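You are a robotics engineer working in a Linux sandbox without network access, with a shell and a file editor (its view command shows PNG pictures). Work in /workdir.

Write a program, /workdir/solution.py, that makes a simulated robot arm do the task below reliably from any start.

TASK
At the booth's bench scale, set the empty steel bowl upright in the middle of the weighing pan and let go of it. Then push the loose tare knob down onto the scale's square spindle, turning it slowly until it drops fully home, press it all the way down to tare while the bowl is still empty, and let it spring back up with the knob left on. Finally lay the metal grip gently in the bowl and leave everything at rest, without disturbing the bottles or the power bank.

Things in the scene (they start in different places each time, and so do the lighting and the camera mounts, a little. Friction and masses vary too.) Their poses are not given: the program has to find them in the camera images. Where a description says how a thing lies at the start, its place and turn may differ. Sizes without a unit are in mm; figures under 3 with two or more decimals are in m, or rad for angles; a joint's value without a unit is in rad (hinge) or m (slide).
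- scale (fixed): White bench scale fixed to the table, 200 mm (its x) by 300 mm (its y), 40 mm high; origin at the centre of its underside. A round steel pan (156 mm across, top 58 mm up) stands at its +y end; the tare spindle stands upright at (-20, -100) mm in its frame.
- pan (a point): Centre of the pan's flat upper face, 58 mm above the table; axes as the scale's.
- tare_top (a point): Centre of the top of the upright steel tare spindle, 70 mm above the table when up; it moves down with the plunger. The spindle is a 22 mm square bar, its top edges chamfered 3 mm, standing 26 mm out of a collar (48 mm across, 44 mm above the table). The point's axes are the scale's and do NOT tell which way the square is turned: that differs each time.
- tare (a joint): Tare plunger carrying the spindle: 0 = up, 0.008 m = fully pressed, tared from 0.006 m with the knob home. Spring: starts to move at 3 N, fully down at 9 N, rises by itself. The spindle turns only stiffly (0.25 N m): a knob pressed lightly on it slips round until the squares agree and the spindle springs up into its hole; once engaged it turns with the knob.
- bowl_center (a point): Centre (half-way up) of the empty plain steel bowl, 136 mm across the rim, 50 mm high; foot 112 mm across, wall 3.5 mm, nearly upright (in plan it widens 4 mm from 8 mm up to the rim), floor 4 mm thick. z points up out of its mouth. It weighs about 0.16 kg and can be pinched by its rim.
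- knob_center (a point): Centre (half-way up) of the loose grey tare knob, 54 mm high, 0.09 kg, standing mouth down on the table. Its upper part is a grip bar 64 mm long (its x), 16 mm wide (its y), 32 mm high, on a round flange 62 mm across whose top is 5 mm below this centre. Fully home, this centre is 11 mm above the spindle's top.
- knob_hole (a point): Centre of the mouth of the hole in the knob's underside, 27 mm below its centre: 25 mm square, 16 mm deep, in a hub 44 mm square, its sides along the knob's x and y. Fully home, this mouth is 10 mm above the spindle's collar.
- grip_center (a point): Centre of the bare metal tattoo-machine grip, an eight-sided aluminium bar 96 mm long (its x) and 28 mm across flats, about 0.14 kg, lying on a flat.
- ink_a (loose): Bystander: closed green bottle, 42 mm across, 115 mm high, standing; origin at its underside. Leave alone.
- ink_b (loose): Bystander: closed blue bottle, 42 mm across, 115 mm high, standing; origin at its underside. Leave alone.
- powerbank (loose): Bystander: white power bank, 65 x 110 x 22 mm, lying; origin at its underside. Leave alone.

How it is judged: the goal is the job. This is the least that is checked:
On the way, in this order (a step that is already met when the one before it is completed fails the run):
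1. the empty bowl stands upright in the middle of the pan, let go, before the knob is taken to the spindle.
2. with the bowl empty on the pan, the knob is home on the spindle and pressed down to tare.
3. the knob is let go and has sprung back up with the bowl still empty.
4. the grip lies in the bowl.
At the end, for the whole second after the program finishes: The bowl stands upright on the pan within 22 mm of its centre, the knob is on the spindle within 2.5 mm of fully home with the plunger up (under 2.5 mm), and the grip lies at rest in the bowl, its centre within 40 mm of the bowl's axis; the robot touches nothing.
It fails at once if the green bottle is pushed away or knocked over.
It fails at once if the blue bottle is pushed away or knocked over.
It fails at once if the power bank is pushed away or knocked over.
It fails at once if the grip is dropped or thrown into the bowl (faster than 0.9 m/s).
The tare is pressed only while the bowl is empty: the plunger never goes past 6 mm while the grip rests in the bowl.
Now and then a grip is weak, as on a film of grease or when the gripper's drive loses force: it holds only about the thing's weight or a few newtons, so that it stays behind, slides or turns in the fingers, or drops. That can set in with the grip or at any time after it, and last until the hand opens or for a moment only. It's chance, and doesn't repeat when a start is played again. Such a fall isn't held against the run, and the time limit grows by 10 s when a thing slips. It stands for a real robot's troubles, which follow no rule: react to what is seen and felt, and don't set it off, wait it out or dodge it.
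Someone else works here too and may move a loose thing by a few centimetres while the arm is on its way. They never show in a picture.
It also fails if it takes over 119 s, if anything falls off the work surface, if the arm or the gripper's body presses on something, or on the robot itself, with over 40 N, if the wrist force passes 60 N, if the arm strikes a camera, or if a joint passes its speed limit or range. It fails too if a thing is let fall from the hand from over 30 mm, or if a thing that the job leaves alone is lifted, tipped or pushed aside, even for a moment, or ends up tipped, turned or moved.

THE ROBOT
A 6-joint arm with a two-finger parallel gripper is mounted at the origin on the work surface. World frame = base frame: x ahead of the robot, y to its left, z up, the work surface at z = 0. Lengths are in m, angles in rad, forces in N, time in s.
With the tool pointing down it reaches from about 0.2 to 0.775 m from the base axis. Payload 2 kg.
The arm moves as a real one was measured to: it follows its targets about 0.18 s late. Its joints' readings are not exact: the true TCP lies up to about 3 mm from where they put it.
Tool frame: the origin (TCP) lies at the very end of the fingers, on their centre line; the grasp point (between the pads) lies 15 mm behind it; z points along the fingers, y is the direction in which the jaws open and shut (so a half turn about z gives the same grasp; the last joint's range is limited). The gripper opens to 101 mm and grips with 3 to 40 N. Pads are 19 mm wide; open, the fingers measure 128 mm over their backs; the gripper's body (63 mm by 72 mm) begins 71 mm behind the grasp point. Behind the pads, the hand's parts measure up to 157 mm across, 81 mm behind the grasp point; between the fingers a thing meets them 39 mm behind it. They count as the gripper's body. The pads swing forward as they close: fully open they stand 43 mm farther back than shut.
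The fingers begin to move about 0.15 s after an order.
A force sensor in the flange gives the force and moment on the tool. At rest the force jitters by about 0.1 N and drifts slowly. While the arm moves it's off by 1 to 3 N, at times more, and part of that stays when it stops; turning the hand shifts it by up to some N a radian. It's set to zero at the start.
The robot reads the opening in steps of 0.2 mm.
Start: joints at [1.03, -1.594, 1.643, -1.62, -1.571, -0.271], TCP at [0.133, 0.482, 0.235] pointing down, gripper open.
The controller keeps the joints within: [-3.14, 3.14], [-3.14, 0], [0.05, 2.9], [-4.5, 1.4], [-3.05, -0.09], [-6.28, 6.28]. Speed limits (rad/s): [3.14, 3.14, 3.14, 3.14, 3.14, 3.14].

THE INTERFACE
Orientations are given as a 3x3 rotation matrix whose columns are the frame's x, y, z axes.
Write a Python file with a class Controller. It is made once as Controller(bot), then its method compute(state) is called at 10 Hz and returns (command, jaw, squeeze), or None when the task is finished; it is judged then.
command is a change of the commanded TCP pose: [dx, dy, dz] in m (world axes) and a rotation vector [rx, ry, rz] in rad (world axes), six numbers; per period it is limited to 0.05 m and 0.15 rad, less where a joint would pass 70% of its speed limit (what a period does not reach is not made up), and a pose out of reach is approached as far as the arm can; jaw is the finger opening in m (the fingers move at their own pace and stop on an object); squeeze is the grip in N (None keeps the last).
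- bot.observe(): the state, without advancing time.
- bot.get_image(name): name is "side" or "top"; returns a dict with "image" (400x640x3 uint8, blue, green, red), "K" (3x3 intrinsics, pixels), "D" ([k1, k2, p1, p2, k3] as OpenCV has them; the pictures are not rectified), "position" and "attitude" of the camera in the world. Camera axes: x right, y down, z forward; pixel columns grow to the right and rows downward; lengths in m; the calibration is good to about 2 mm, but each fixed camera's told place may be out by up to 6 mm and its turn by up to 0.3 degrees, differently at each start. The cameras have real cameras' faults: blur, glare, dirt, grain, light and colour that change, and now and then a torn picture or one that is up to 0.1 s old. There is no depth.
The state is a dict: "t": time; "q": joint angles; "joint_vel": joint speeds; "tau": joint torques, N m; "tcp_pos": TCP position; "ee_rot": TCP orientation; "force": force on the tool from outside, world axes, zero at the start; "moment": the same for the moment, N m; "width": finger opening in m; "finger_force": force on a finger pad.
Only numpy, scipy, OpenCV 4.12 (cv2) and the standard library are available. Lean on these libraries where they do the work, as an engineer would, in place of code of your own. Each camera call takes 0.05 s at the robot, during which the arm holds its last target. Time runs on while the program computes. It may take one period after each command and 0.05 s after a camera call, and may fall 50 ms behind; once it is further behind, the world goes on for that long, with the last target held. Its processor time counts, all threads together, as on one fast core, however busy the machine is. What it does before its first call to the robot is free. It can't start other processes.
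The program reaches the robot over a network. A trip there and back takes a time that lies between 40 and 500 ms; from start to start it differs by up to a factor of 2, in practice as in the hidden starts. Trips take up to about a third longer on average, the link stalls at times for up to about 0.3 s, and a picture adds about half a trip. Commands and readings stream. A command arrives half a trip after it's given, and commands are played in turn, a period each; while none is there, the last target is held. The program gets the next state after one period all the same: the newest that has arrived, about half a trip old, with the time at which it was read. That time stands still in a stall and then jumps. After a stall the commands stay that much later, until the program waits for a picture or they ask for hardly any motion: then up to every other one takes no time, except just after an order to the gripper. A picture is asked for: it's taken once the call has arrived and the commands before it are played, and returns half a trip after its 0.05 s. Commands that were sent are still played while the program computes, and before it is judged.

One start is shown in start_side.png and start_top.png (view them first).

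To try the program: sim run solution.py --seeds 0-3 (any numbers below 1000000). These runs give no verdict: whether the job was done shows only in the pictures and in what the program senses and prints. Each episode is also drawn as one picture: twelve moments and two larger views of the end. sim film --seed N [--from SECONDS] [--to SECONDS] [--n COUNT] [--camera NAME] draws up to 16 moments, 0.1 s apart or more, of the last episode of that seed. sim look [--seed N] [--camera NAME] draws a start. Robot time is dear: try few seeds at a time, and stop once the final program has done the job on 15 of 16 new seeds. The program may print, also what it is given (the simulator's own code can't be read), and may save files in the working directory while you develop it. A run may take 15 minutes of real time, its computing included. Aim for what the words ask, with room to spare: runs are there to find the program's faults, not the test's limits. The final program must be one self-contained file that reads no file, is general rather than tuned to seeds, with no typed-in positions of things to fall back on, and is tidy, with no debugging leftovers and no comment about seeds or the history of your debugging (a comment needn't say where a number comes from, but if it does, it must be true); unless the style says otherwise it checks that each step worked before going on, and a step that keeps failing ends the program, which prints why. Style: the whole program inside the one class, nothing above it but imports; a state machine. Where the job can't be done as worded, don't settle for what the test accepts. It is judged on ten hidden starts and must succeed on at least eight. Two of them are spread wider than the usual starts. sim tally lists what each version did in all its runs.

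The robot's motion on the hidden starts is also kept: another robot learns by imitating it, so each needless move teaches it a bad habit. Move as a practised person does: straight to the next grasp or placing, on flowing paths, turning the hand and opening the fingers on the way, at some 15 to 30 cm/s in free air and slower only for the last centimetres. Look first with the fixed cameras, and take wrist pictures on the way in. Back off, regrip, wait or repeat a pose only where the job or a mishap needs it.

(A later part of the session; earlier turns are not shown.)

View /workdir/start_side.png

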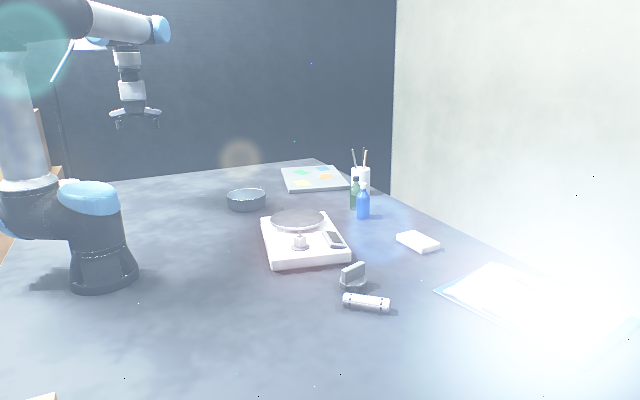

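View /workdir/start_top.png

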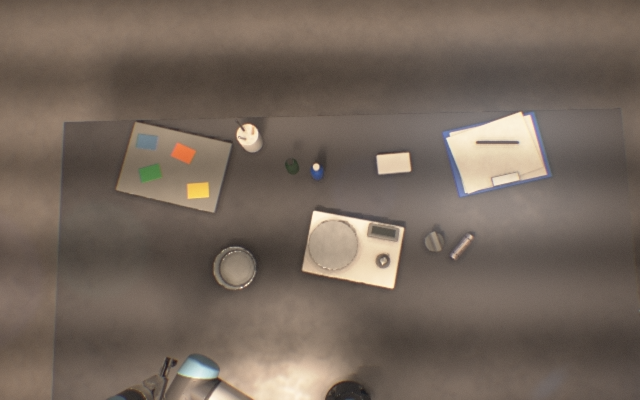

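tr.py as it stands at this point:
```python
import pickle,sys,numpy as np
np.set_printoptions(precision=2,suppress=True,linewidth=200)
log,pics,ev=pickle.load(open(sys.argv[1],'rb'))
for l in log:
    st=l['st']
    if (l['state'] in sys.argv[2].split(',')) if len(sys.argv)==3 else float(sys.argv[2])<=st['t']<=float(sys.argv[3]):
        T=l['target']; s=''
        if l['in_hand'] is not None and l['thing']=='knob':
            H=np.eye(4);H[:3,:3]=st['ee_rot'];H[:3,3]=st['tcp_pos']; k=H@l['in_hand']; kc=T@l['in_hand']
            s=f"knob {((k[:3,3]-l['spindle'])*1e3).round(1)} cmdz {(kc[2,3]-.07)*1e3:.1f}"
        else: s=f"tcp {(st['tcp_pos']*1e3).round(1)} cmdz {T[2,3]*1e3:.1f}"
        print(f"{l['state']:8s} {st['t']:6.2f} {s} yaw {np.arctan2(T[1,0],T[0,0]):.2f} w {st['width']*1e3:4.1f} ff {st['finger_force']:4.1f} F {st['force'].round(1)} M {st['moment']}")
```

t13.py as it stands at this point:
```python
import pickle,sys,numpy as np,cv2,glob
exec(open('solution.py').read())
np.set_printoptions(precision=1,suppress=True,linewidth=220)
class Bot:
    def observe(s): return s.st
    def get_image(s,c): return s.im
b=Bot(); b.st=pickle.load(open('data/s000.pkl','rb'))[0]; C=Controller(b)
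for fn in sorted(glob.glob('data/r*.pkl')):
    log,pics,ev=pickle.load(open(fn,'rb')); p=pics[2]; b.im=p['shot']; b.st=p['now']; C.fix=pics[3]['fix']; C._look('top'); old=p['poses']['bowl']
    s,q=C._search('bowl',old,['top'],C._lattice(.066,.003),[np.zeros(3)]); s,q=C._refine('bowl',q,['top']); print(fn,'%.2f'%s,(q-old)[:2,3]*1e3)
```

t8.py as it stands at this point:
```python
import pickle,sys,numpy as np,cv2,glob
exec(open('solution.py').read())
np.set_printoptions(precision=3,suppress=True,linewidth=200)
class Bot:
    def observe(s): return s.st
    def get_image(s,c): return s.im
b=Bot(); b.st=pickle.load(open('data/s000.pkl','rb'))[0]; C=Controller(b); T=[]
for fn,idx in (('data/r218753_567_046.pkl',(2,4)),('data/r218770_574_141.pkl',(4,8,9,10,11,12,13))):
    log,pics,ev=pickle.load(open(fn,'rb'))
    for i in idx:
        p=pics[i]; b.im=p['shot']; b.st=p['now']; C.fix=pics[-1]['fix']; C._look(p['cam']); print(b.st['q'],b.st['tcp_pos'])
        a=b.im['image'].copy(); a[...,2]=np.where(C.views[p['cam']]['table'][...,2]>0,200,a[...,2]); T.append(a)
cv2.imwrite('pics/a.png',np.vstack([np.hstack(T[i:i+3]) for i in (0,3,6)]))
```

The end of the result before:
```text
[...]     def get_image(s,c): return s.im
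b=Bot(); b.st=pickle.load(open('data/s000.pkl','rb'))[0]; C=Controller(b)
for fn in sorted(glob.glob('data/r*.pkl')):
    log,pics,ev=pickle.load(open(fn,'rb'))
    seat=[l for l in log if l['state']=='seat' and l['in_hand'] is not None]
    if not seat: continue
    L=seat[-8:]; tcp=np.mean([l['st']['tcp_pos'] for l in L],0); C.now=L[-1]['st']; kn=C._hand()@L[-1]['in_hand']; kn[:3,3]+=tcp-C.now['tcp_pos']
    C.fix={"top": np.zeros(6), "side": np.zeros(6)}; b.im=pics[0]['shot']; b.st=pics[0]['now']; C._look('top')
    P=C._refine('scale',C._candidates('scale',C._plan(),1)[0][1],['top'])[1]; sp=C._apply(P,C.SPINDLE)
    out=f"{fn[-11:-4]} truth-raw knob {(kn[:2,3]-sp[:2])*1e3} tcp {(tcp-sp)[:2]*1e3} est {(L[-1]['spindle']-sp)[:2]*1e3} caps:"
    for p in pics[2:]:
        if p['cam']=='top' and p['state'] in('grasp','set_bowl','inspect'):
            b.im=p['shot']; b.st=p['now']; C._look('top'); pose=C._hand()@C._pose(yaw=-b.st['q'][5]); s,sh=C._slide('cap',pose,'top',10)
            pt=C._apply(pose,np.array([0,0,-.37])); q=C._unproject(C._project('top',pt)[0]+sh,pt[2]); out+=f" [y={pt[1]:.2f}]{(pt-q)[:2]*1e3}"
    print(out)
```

```bash
cd /workdir && cat > t16.py <<'E'
import pickle,sys,numpy as np,cv2,glob
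cv2.setNumThreads(1)
exec(open('solution.py').read())
np.set_printoptions(precision=1,suppress=True,linewidth=220)
class Bot:
    def observe(s): return s.st
    def get_image(s,c): return s.im[c]
b=Bot(); b.st=pickle.load(open('data/s000.pkl','rb'))[0]; C=Controller(b); E=[]; T=[]
for fn in sorted(glob.glob('data/r*.pkl')):
    log,pics,ev=pickle.load(open(fn,'rb'))
    L=[l for l in log if l['state']=='tare' and l['in_hand'] is not None][-14:]
    if not L: continue
    ks=[]
    for l in L: C.now=l['st']; ks.append((C._hand()@l['in_hand'])[:2,3])
    k=np.mean(ks,0); ih=L[-1]['in_hand'][0,3]; F=np.mean([l['st']['force'] for l in L],0)
    b.st=pics[0]['now']; b.im={'top':pics[0]['shot'],'side':pics[1]['shot']}
    C.fix={"top": np.zeros(6), "side": np.zeros(6)}; C.marks={'top':[],'side':[]}; C.poses={}
    C._look('top','side'); C._find_all()
    for p in pics[2:]:
        if p['thing']=='grip': break
        b.st=p['now']; b.im={p['cam']:p['shot']}; C._look(p['cam'])
        sg={'reach':1.5,'aim_bowl':.7,'set_bowl':.4,'grasp':.4}.get(p['state']) if p['cam']=='top' else {'aim_knob':.5}.get(p['state'])
        if sg: C._sight_wrist(p['cam'],sg)
        if p['state']=='set_bowl' and len(T)<12:
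            pose=C._hand()@C._pose(yaw=-b.st['q'][5]); c=C._project('top',C._apply(pose,np.array([0,0,-.37])))[0].round(); f=8
            sh=C._slide('cap',pose,'top',4)[1]
            a=cv2.resize(cv2.getRectSubPix(p['shot']['image'],(51,51),tuple(c)),None,fx=f,fy=f,interpolation=cv2.INTER_CUBIC)
            for u in C._project('top',C._edges('cap',pose,C._camera('top')[0])[0])+sh: cv2.circle(a,tuple(np.round((u-c+25.5)*f-.5).astype(int)),1,(0,0,255),-1)
            T.append(a)
    sp=C._on_scale(C.SPINDLE); e=(k-sp[:2])*1e3; u=(sp-C._camera('side')[0])[:2]; u/=np.linalg.norm(u)
    m=np.array(C.marks['top']); res=(C._project('top',m[:,:3])-m[:,3:5])
    E.append([*e,e@u,e@[u[1],-u[0]]]); print(fn[-11:-4],'xy/los/lat',np.array(E[-1]),'inhand %.1f'%(ih*1e3),'F',F,'res',res.ravel())
print(np.mean(E,0),np.std(E,0))
T+=[T[0]*0]*(-len(T)%4); cv2.imwrite('pics/a.png',np.vstack([np.hstack(T[i:i+4]) for i in range(0,len(T),4)]))
E
OMP_NUM_THREADS=1 python3 t16.py
```

View /workdir/pics/a.png

```text
574_141 xy/los/lat [ 0.8 -0.   0.3  0.7] inhand 0.4 F [-7.   1.   9.1] res [ 1.3 -0.2 -0.1  0.2  0.1 -0.3  0.   0. ]
605_031 xy/los/lat [3.6 2.9 4.2 1.9] inhand 1.4 F [-0.3 -0.1  8.7] res [ 1.   0.1 -0.1  0.1  0.  -0.1]
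515_093 xy/los/lat [1.7 0.6 1.1 1.4] inhand 1.0 F [-4.7 -0.3 11.1] res [ 1.  -0.  -0.2  0.2  1.6  0.9  0.2 -0.2 -0.1  0.1]
576_082 xy/los/lat [2.9 0.4 1.6 2.5] inhand -1.9 F [-1.9  0.3 10.5] res [ 1.6 -0.2 -0.2  0.1  1.1  1.6  0.  -0.1 -0.3  1.3  0.  -0.2  0.6  1.3  0.1 -0.1 -0.2  0. ]
568_044 xy/los/lat [3.9 3.7 5.  1.9] inhand 4.3 F [-3.6 -6.  10.4] res [ 0.  -0.5 -0.3 -0.4  0.4  0.5 -0.2 -0.3]
498_126 xy/los/lat [2.2 2.1 2.6 1.5] inhand 3.7 F [1.6 3.7 9.3] res [ 0.7 -0.1  0.9  0.1 -0.3  0.   0.  -0.4]
575_081 xy/los/lat [4.3 1.3 3.  3.3] inhand -1.7 F [-6.4  1.4 24.6] res [ 1.   0.2  0.7 -0.3 -0.1 -0.  -0.1  0. ]
614_113 xy/los/lat [1.  1.4 1.7 0.4] inhand 2.2 F [-5.5  0.4 12.2] res [ 1.  -0.3  1.  -0.4 -0.3  0.  -0.2 -0.   0.1  0.1]
627_104 xy/los/lat [7.4 2.6 6.1 5. ] inhand 1.9 F [-3.5 -0.3 11.4] res [ 0.9 -0.1  0.8 -0.1 -0.2  0.3 -0.  -0.2]
638_111 xy/los/lat [3.8 3.8 5.1 1.8] inhand 1.2 F [-2.4  2.2  7.6] res [ 1.2  0.   0.6 -0.  -0.4  0.2 -0.  -0.1]
601_071 xy/los/lat [2.9 2.1 3.1 1.9] inhand -0.8 F [-2.6  0.3 10. ] res [ 1.2  0.1  0.8 -0.6 -0.1  0.1  0.  -0.2]
491_139 xy/los/lat [2.4 2.3 3.  1.6] inhand -0.7 F [-3.2 -2.2 11.4] res [ 1.3 -0.1  0.7  0.4  0.4 -0.3 -0.3 -0.   0.   0.1]
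[3.1 1.9 3.1 2. ] [1.7 1.2 1.7 1.2]
```

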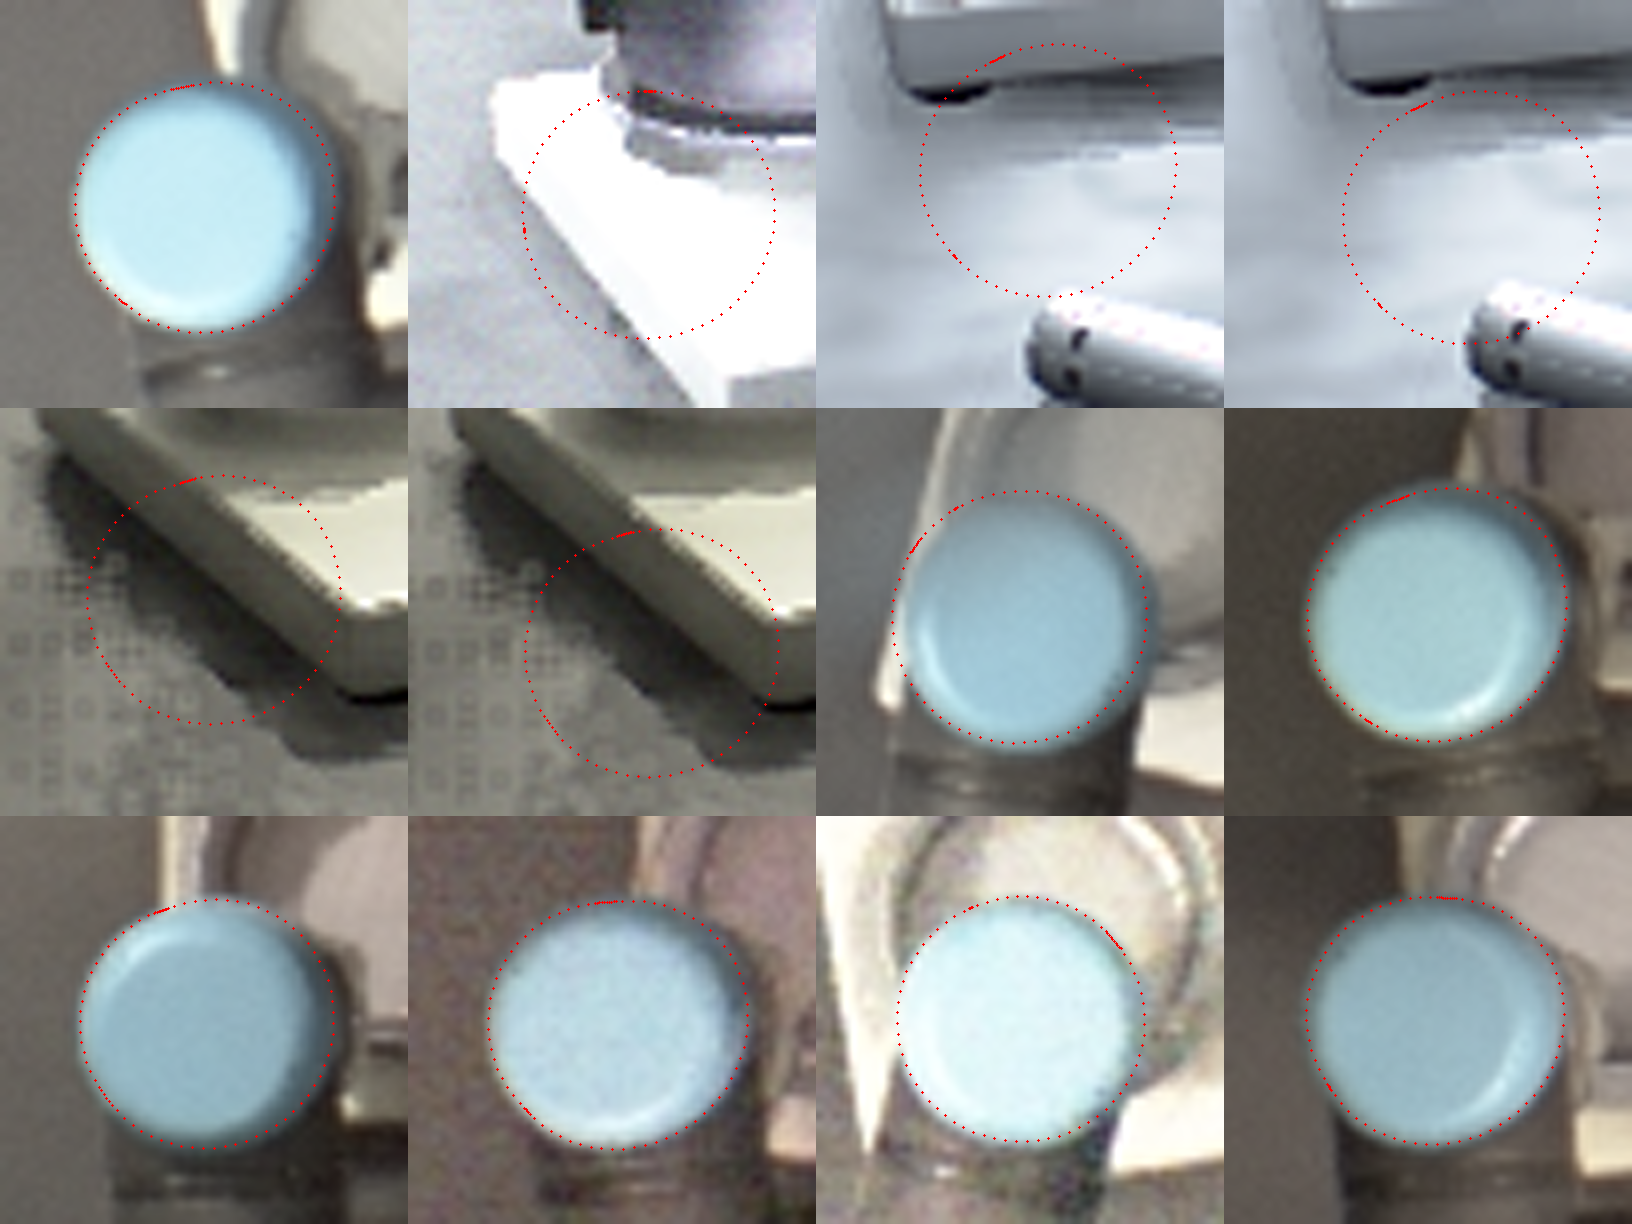

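```bash
cd /workdir && for f in data/r219611_627_104.pkl data/r219614_638_111.pkl data/r219616_601_071.pkl; do echo $f; python3 tr.py $f seat,tare | cut -c1-150 | awk 'NR%2==0'; done
```

```text
data/r219611_627_104.pkl
seat      16.98 knob [-1.5  1.7 12. ] cmdz 6.0 yaw 2.32 w 15.3 ff 26.1 F [-0.5  0.9 -1.2] M [-0.02 -0.03 -0.01]
seat      17.20 knob [-1.5  1.7 11.9] cmdz 4.1 yaw 2.32 w 15.3 ff 26.1 F [-0.7  0.9 -1.1] M [-0.01 -0.   -0.01]
seat      17.38 knob [-0.6  0.7 10. ] cmdz 2.5 yaw 2.32 w 15.3 ff 26.1 F [-0.4  1.3 -0.8] M [-0.03 -0.03 -0.  ]
seat      17.61 knob [-0.1  0.1  5.6] cmdz -1.5 yaw 2.32 w 15.3 ff 26.1 F [-0.5  1.2 -0.7] M [-0.03 -0.01 -0.02]
seat      17.78 knob [-0.1  0.1  3.9] cmdz -3.7 yaw 2.32 w 15.3 ff 26.1 F [-0.6  1.3  0.2] M [-0.03 -0.02 -0.  ]
seat      18.00 knob [-0.   0.   1.5] cmdz -6.0 yaw 2.23 w 15.3 ff 26.1 F [-0.6  1.5 -0.3] M [-0.04 -0.01  0.  ]
seat      18.18 knob [ 0.1 -0.  -1.3] cmdz -6.9 yaw 2.14 w 15.3 ff 26.6 F [-1.8  1.9  2.2] M [ 0.1   0.16 -0.01]
seat      18.40 knob [ 0.1 -0.  -3.7] cmdz -7.0 yaw 2.05 w 15.3 ff 26.8 F [-1.4  1.6  3.9] M [0.26 0.29 0.01]
seat      18.58 knob [ 0.2 -0.  -5.6] cmdz -8.5 yaw 1.96 w 15.3 ff 26.6 F [-1.   2.   3.1] M [ 0.31 -0.09 -0.02]
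seat      18.78 knob [ 0.6  1.  -6.3] cmdz -9.1 yaw 1.87 w 15.3 ff 26.8 F [2.2 3.8 4.6] M [ 1.05 -0.89 -0.03]
seat      19.01 knob [ 0.8  1.4 -6.7] cmdz -8.7 yaw 1.78 w 15.3 ff 26.8 F [2.  4.1 4.4] M [ 1.12 -1.12  0.03]
seat      19.21 knob [ 1.4  1.8 -8.2] cmdz -9.3 yaw 1.69 w 15.3 ff 27.0 F [0.3 5.3 5.5] M [ 1.69 -0.34  0.07]
seat      19.40 knob [ 1.9  2.  -8.4] cmdz -8.8 yaw 1.60 w 15.3 ff 27.1 F [-0.6  5.9  5.6] M [1.99 0.09 0.06]
seat      19.60 knob [ 2.4  2.3 -8.5] cmdz -8.3 yaw 1.51 w 15.3 ff 27.2 F [-1.3  5.3  6.2] M [1.9  0.19 0.04]
seat      19.77 knob [ 2.7  2.7 -8.6] cmdz -8.3 yaw 1.42 w 15.3 ff 27.2 F [-0.3  5.1  6.4] M [1.7  0.08 0.04]
seat      20.00 knob [ 3.2  3.3 -8.1] cmdz -8.8 yaw 1.33 w 15.3 ff 27.2 F [-0.4  4.5  5.4] M [ 1.52 -0.17  0.02]
seat      20.20 knob [ 3.6  3.6 -7.8] cmdz -8.9 yaw 1.24 w 15.3 ff 27.2 F [0.5 3.7 5.4] M [ 1.3  -0.27  0.02]
seat      20.39 knob [ 4.   3.9 -7.8] cmdz -8.6 yaw 1.15 w 15.3 ff 27.2 F [0.1 3.1 5.8] M [ 0.99 -0.21  0.02]
seat      20.60 knob [ 4.5  4.2 -8.1] cmdz -8.5 yaw 1.06 w 15.3 ff 27.2 F [-0.1  1.6  5.7] M [ 0.69 -0.1   0.04]
seat      20.78 knob [ 4.9  4.3 -8.2] cmdz -8.5 yaw 0.97 w 15.3 ff 27.2 F [-0.1  0.2  5.6] M [ 0.44 -0.04  0.03]
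seat      20.98 knob [ 5.3  4.5 -7.9] cmdz -8.4 yaw 0.88 w 15.3 ff 27.2 F [-0.3 -0.8  5. ] M [ 0.17 -0.01  0.01]
seat      21.21 knob [ 5.7  4.6 -7.8] cmdz -9.7 yaw 0.79 w 15.3 ff 27.1 F [-0.4 -1.3  4. ] M [-0.19 -0.01  0.03]
seat      21.40 knob [ 6.   4.7 -7.7] cmdz -8.9 yaw 0.70 w 15.3 ff 27.1 F [-0.9 -2.   5.6] M [-0.48 -0.04  0.01]
seat      21.59 knob [ 6.3  4.7 -7.9] cmdz -9.5 yaw 0.61 w 15.3 ff 27.1 F [-0.4 -3.   5.2] M [-0.69 -0.1   0.03]
seat      21.80 knob [ 6.3  4.4 -8.7] cmdz -9.5 yaw 0.52 w 15.3 ff 27.1 F [ 0.6 -2.1  6. ] M [-0.61 -0.48  0.01]
seat      21.97 knob [ 6.1  3.9 -8.3] cmdz -9.5 yaw 0.43 w 15.3 ff 26.9 F [ 1.  -2.3  5.1] M [-0.42 -0.8   0.02]
seat      22.19 knob [ 6.   3.6 -9.1] cmdz -15.5 yaw 0.43 w 15.3 ff 26.2 F [ 1.7 -2.4 -0.4] M [-0.59 -1.06 -0.01]
seat      22.38 knob [ 5.8  3.4 -9.5] cmdz -17.3 yaw 0.43 w 15.3 ff 26.1 F [-1.6 -1.1 -1.4] M [-0.01 -0.03  0.02]
seat      22.60 knob [  6.5   3.1 -11. ] cmdz -18.6 yaw 0.43 w 15.3 ff 26.1 F [-0.9 -1.4 -1.2] M [-0.   -0.02  0.04]
tare      22.78 knob [  6.8   3.  -15.2] cmdz -22.6 yaw 0.43 w 15.3 ff 26.1 F [-1.8 -1.4 -0.7] M [ 0.02 -0.01  0.05]
tare      22.99 knob [  7.    2.8 -16.9] cmdz -25.6 yaw 0.43 w 15.3 ff 26.6 F [-2.3 -1.2  2.2] M [0.15 0.16 0.05]
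tare      23.18 knob [  7.1   2.8 -18.7] cmdz -26.5 yaw 0.43 w 15.3 ff 26.8 F [-2.5 -1.3  3.5] M [0.17 0.25 0.03]
tare      23.39 knob [  7.2   2.7 -22.3] cmdz -27.3 yaw 0.43 w 15.3 ff 27.2 F [-2.6 -0.5  5.6] M [0.29 0.43 0.03]
tare      23.61 knob [  7.6   2.5 -24.1] cmdz -25.8 yaw 0.43 w 15.3 ff 28.9 F [-4.1  0.3 17.4] M [0.64 1.   0.03]
tare      23.80 knob [  7.9   2.3 -24.3] cmdz -20.0 yaw 0.43 w 15.3 ff 29.8 F [-5.3  0.9 23.1] M [0.91 1.43 0.02]
tare      24.01 knob [  8.1   2.3 -24.4] cmdz -15.6 yaw 0.43 w 15.3 ff 30.2 F [-5.8  1.  26.3] M [1.   1.65 0.04]
tare      24.19 tcp [ 627.9 -205.2   72.5] cmdz 80.4 yaw 0.43 w 15.3 ff 27.3 F [ 0.3 -2.7  5.9] M [-0.29 -0.64  0.05]
data/r219614_638_111.pkl
seat      17.54 knob [-1.3  1.3 12. ] cmdz 6.0 yaw 2.24 w 15.3 ff 25.7 F [ 3.1 -0.  -1.1] M [-0.   -0.02  0.06]
seat      17.60 knob [-1.3  1.3 11.9] cmdz 4.1 yaw 2.24 w 15.3 ff 25.7 F [ 3.1 -0.1 -1.1] M [ 0.   -0.02  0.06]
seat      17.93 knob [-0.2  0.2  9.1] cmdz 1.6 yaw 2.24 w 15.3 ff 25.7 F [ 3.4 -0.6 -0.7] M [-0.01 -0.01  0.08]
seat      18.12 knob [-0.1  0.   5.9] cmdz -1.5 yaw 2.24 w 15.3 ff 25.7 F [ 3.4 -0.1 -0.9] M [-0.02 -0.01  0.06]
seat      18.33 knob [-0.1  0.   3.4] cmdz -4.1 yaw 2.24 w 15.3 ff 25.7 F [ 3.7  0.6 -1.2] M [ 0.   -0.01  0.07]
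seat      18.52 knob [-0.1  0.   1. ] cmdz -6.5 yaw 2.15 w 15.3 ff 25.7 F [ 3.3  0.1 -0.7] M [ 0.   -0.02  0.06]
seat      18.73 knob [ 0.1  0.2 -1.8] cmdz -8.6 yaw 2.06 w 15.3 ff 26.1 F [3.2 0.9 1.6] M [0.44 0.11 0.08]
seat      18.93 knob [ 0.1  0.4 -4.2] cmdz -7.7 yaw 1.97 w 15.3 ff 26.3 F [2.2 2.6 3.5] M [0.99 0.3  0.09]
seat      19.13 knob [ 0.2  0.7 -6.7] cmdz -7.2 yaw 1.88 w 15.3 ff 26.5 F [1.3 3.5 6. ] M [1.54 0.46 0.1 ]
seat      19.33 knob [ 0.5  1.4 -7.5] cmdz -7.5 yaw 1.79 w 15.3 ff 26.7 F [1.4 3.9 5.9] M [1.53 0.66 0.09]
seat      19.52 knob [ 0.7  2.  -7.2] cmdz -6.4 yaw 1.70 w 15.3 ff 26.7 F [1.3 4.1 6. ] M [1.55 0.57 0.08]
seat      19.73 knob [ 0.9  2.4 -6.9] cmdz -6.4 yaw 1.61 w 15.3 ff 26.7 F [0.4 4.2 6. ] M [1.47 0.43 0.06]
seat      19.93 knob [ 1.1  3.  -6.6] cmdz -6.8 yaw 1.52 w 15.3 ff 26.6 F [0.7 3.8 5.1] M [1.31 0.25 0.06]
seat      20.13 knob [ 1.4  3.5 -6.1] cmdz -6.9 yaw 1.43 w 15.3 ff 26.6 F [0.7 2.8 4.8] M [1.06 0.18 0.03]
seat      20.33 knob [ 1.7  3.8 -6.1] cmdz -7.0 yaw 1.34 w 15.3 ff 26.6 F [0.5 1.  5.3] M [0.77 0.23 0.02]
seat      20.52 knob [ 1.9  4.1 -6.3] cmdz -7.2 yaw 1.25 w 15.3 ff 26.6 F [-0.6  1.   4.6] M [0.49 0.27 0.03]
seat      20.73 knob [ 2.3  4.5 -6.5] cmdz -7.4 yaw 1.16 w 15.3 ff 26.6 F [-0.3  0.7  4.9] M [0.21 0.29 0.01]
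seat      20.93 knob [ 2.5  4.7 -6.4] cmdz -7.1 yaw 1.07 w 15.3 ff 26.6 F [-0.3  0.4  5.3] M [-0.08  0.23  0.01]
seat      21.12 knob [ 2.6  5.  -6.7] cmdz -7.3 yaw 0.98 w 15.3 ff 26.6 F [-0.8 -0.8  4.5] M [-0.38  0.06  0.01]
seat      21.32 knob [ 2.6  5.2 -6.7] cmdz -7.6 yaw 0.89 w 15.3 ff 26.5 F [ 0.3 -0.9  5.2] M [-0.63 -0.28 -0.01]
seat      21.53 knob [ 2.4  5.1 -6.4] cmdz -7.8 yaw 0.80 w 15.3 ff 26.4 F [ 1.4 -0.4  3.9] M [-0.49 -0.75 -0.02]
seat      21.71 knob [ 2.4  4.6 -6.7] cmdz -8.7 yaw 0.71 w 15.3 ff 26.4 F [0.5 0.7 4.5] M [-0.19 -0.87 -0.02]
seat      21.94 knob [ 2.5  4.1 -7.3] cmdz -14.2 yaw 0.71 w 15.3 ff 25.8 F [1.4 0.4 0.2] M [-0.14 -1.05 -0.05]
seat      22.13 knob [ 2.4  3.9 -8.3] cmdz -15.9 yaw 0.71 w 15.3 ff 25.7 F [-1.9  1.6 -1. ] M [-0.01  0.   -0.02]
seat      22.32 knob [  3.    3.9 -10.4] cmdz -17.8 yaw 0.71 w 15.3 ff 25.7 F [-0.8  2.2 -0.9] M [-0.03 -0.01 -0.04]
tare      22.52 knob [  3.4   3.9 -14.1] cmdz -21.8 yaw 0.71 w 15.3 ff 25.7 F [-0.9  2.7 -1.1] M [-0.02 -0.01 -0.05]
tare      22.73 knob [  3.5   3.8 -15.9] cmdz -24.7 yaw 0.71 w 15.3 ff 26.1 F [-1.7  2.   2.1] M [ 0.03  0.16 -0.03]
tare      22.93 knob [  3.6   3.8 -18.3] cmdz -25.0 yaw 0.71 w 15.3 ff 26.4 F [-2.4  2.   4.4] M [ 0.05  0.28 -0.04]
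tare      23.14 knob [  3.7   3.8 -22. ] cmdz -25.1 yaw 0.71 w 15.3 ff 26.8 F [-2.6  2.7  6.9] M [ 0.1   0.46 -0.04]
tare      23.33 knob [  3.9   3.8 -23.7] cmdz -25.2 yaw 0.71 w 15.3 ff 27.5 F [-3.2  2.5 10.9] M [ 0.15  0.61 -0.03]
tare      23.53 knob [  4.1   3.7 -23.8] cmdz -21.5 yaw 0.71 w 15.3 ff 27.9 F [-3.6  2.6 13.7] M [ 0.17  0.78 -0.04]
tare      23.73 knob [  4.1   3.7 -23.8] cmdz -16.6 yaw 0.71 w 15.3 ff 27.8 F [-3.3  2.6 12.9] M [ 0.16  0.73 -0.03]
tare      23.93 knob [  3.9   3.7 -21.9] cmdz -15.3 yaw 0.71 w 15.3 ff 26.7 F [-0.6  1.8  6.2] M [-0.   -0.13 -0.03]
tare      24.12 tcp [636.1  12.4  78.1] cmdz 80.7 yaw 0.71 w 15.3 ff 26.3 F [0.1 1.5 3.2] M [-0.01 -0.26 -0.05]
data/r219616_601_071.pkl
seat      17.19 knob [ 0.9 -0.3 11.9] cmdz 6.0 yaw 2.57 w 15.3 ff 26.2 F [ 0.3 -1.9 -0.2] M [ 0.05 -0.02 -0.06]
seat      17.37 knob [ 0.9 -0.3 11.9] cmdz 4.1 yaw 2.57 w 15.3 ff 26.2 F [ 0.3 -1.7 -0.1] M [ 0.03 -0.04 -0.07]
seat      17.59 knob [ 0.4 -0.1 10.2] cmdz 2.6 yaw 2.57 w 15.3 ff 26.2 F [-0.1 -2.  -0.4] M [ 0.03 -0.01 -0.07]
seat      17.77 knob [-0.  -0.   6.3] cmdz -0.9 yaw 2.57 w 15.3 ff 26.2 F [ 0.4 -1.6 -1.3] M [ 0.03  0.02 -0.07]
seat      17.99 knob [-0.1  0.   4.1] cmdz -3.5 yaw 2.57 w 15.3 ff 26.2 F [ 0.5 -1.9 -0.6] M [ 0.02 -0.02 -0.07]
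seat      18.19 knob [-0.1  0.   2. ] cmdz -5.5 yaw 2.52 w 15.3 ff 26.2 F [ 0.2 -2.2 -0.7] M [ 0.03 -0.01 -0.07]
seat      18.36 knob [-0.1  0.  -0.6] cmdz -8.0 yaw 2.43 w 15.3 ff 26.2 F [ 0.7 -2.  -0.3] M [ 0.02 -0.02 -0.06]
seat      18.57 knob [ 0.1  0.1 -3.1] cmdz -8.2 yaw 2.34 w 15.3 ff 26.6 F [-0.3 -1.   2.1] M [ 0.42 -0.02 -0.05]
seat      18.76 knob [ 0.2  0.3 -5. ] cmdz -8.5 yaw 2.25 w 15.3 ff 26.8 F [-0.4  1.1  3. ] M [ 0.95  0.17 -0.03]
seat      18.98 knob [ 0.4  0.5 -7.4] cmdz -8.1 yaw 2.16 w 15.3 ff 27.1 F [-0.9  1.   5.5] M [ 1.09  0.29 -0.01]
seat      19.18 knob [ 0.8  0.9 -7.8] cmdz -7.4 yaw 2.07 w 15.3 ff 27.2 F [-2.5  0.5  6. ] M [ 0.79  0.62 -0.03]
seat      19.38 knob [ 1.   1.2 -8. ] cmdz -7.0 yaw 1.98 w 15.3 ff 27.2 F [-1.4 -0.7  6. ] M [ 0.51  0.63 -0.05]
seat      19.54 knob [ 1.1  1.5 -7.8] cmdz -6.6 yaw 1.89 w 15.3 ff 27.2 F [-2.  -0.9  6.4] M [ 0.39  0.56 -0.06]
seat      19.76 knob [ 1.2  1.8 -7.1] cmdz -7.3 yaw 1.80 w 15.3 ff 27.1 F [-1.6 -1.2  5.2] M [ 0.16  0.43 -0.05]
seat      19.99 knob [ 1.2  2.2 -6.6] cmdz -7.8 yaw 1.71 w 15.3 ff 27.0 F [-0.8 -2.2  4.5] M [-0.02  0.1  -0.03]
seat      20.18 knob [ 1.2  2.4 -6.3] cmdz -8.3 yaw 1.62 w 15.3 ff 27.0 F [ 0.3 -1.5  4.7] M [-0.13 -0.17 -0.02]
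seat      20.37 knob [ 1.2  2.6 -6.6] cmdz -8.5 yaw 1.53 w 15.3 ff 27.0 F [ 1.2 -1.9  4. ] M [-0.2  -0.39 -0.03]
seat      20.57 knob [ 1.2  2.7 -7.2] cmdz -7.9 yaw 1.44 w 15.3 ff 27.0 F [ 0.9 -1.4  5.4] M [-0.18 -0.64 -0.01]
seat      20.79 knob [ 1.4  2.2 -7.7] cmdz -9.3 yaw 1.35 w 15.3 ff 26.9 F [ 1.2 -0.7  3.9] M [ 0.25 -0.56 -0.06]
seat      20.99 knob [ 1.5  1.8 -8.3] cmdz -15.1 yaw 1.35 w 15.3 ff 26.2 F [ 1.2  0.1 -0.1] M [ 0.28 -0.53 -0.05]
seat      21.15 knob [ 1.5  1.6 -8.2] cmdz -16.1 yaw 1.35 w 15.3 ff 26.2 F [-0.1  0.1 -1.1] M [-0.   -0.01 -0.02]
seat      21.37 knob [ 2.   1.6 -9.5] cmdz -17.1 yaw 1.35 w 15.3 ff 26.2 F [-0.4 -0.2 -0.7] M [-0.01 -0.02 -0.02]
tare      21.59 knob [  2.4   2.1 -14.3] cmdz -21.3 yaw 1.35 w 15.3 ff 26.2 F [-0.3 -0.2 -0.6] M [-0.01 -0.04 -0.03]
tare      21.78 knob [  2.5   2.2 -15.9] cmdz -24.6 yaw 1.35 w 15.3 ff 26.2 F [-0.5 -0.9 -0.3] M [-0.02 -0.04 -0.04]
tare      21.99 knob [  2.7   2.1 -17.3] cmdz -25.4 yaw 1.35 w 15.3 ff 26.7 F [-1.2 -0.4  2.9] M [ 0.08  0.23 -0.02]
tare      22.19 knob [  2.8   2.1 -20.8] cmdz -25.8 yaw 1.35 w 15.3 ff 27.0 F [-1.3 -0.3  5.1] M [ 0.13  0.38 -0.02]
tare      22.39 knob [  2.8   2.1 -23.6] cmdz -25.9 yaw 1.35 w 15.3 ff 27.4 F [-2.3  0.5  7.3] M [0.19 0.63 0.  ]
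tare      22.57 knob [  3.1   2.  -24.3] cmdz -24.6 yaw 1.35 w 15.3 ff 28.3 F [-3.1  0.5 13.9] M [ 0.33  1.04 -0.02]
tare      22.74 knob [  3.3   2.  -24.4] cmdz -19.6 yaw 1.35 w 15.3 ff 28.9 F [-4.1  0.8 18. ] M [ 0.44  1.46 -0.04]
tare      22.99 knob [  3.3   2.  -24.5] cmdz -15.8 yaw 1.35 w 15.3 ff 29.2 F [-5.   1.2 20. ] M [ 0.51  1.73 -0.04]
tare      23.18 tcp [568.6 -20.9  72.3] cmdz 80.2 yaw 1.35 w 15.3 ff 27.3 F [-0.6  0.1  7.1] M [0.07 0.11 0.  ]
```

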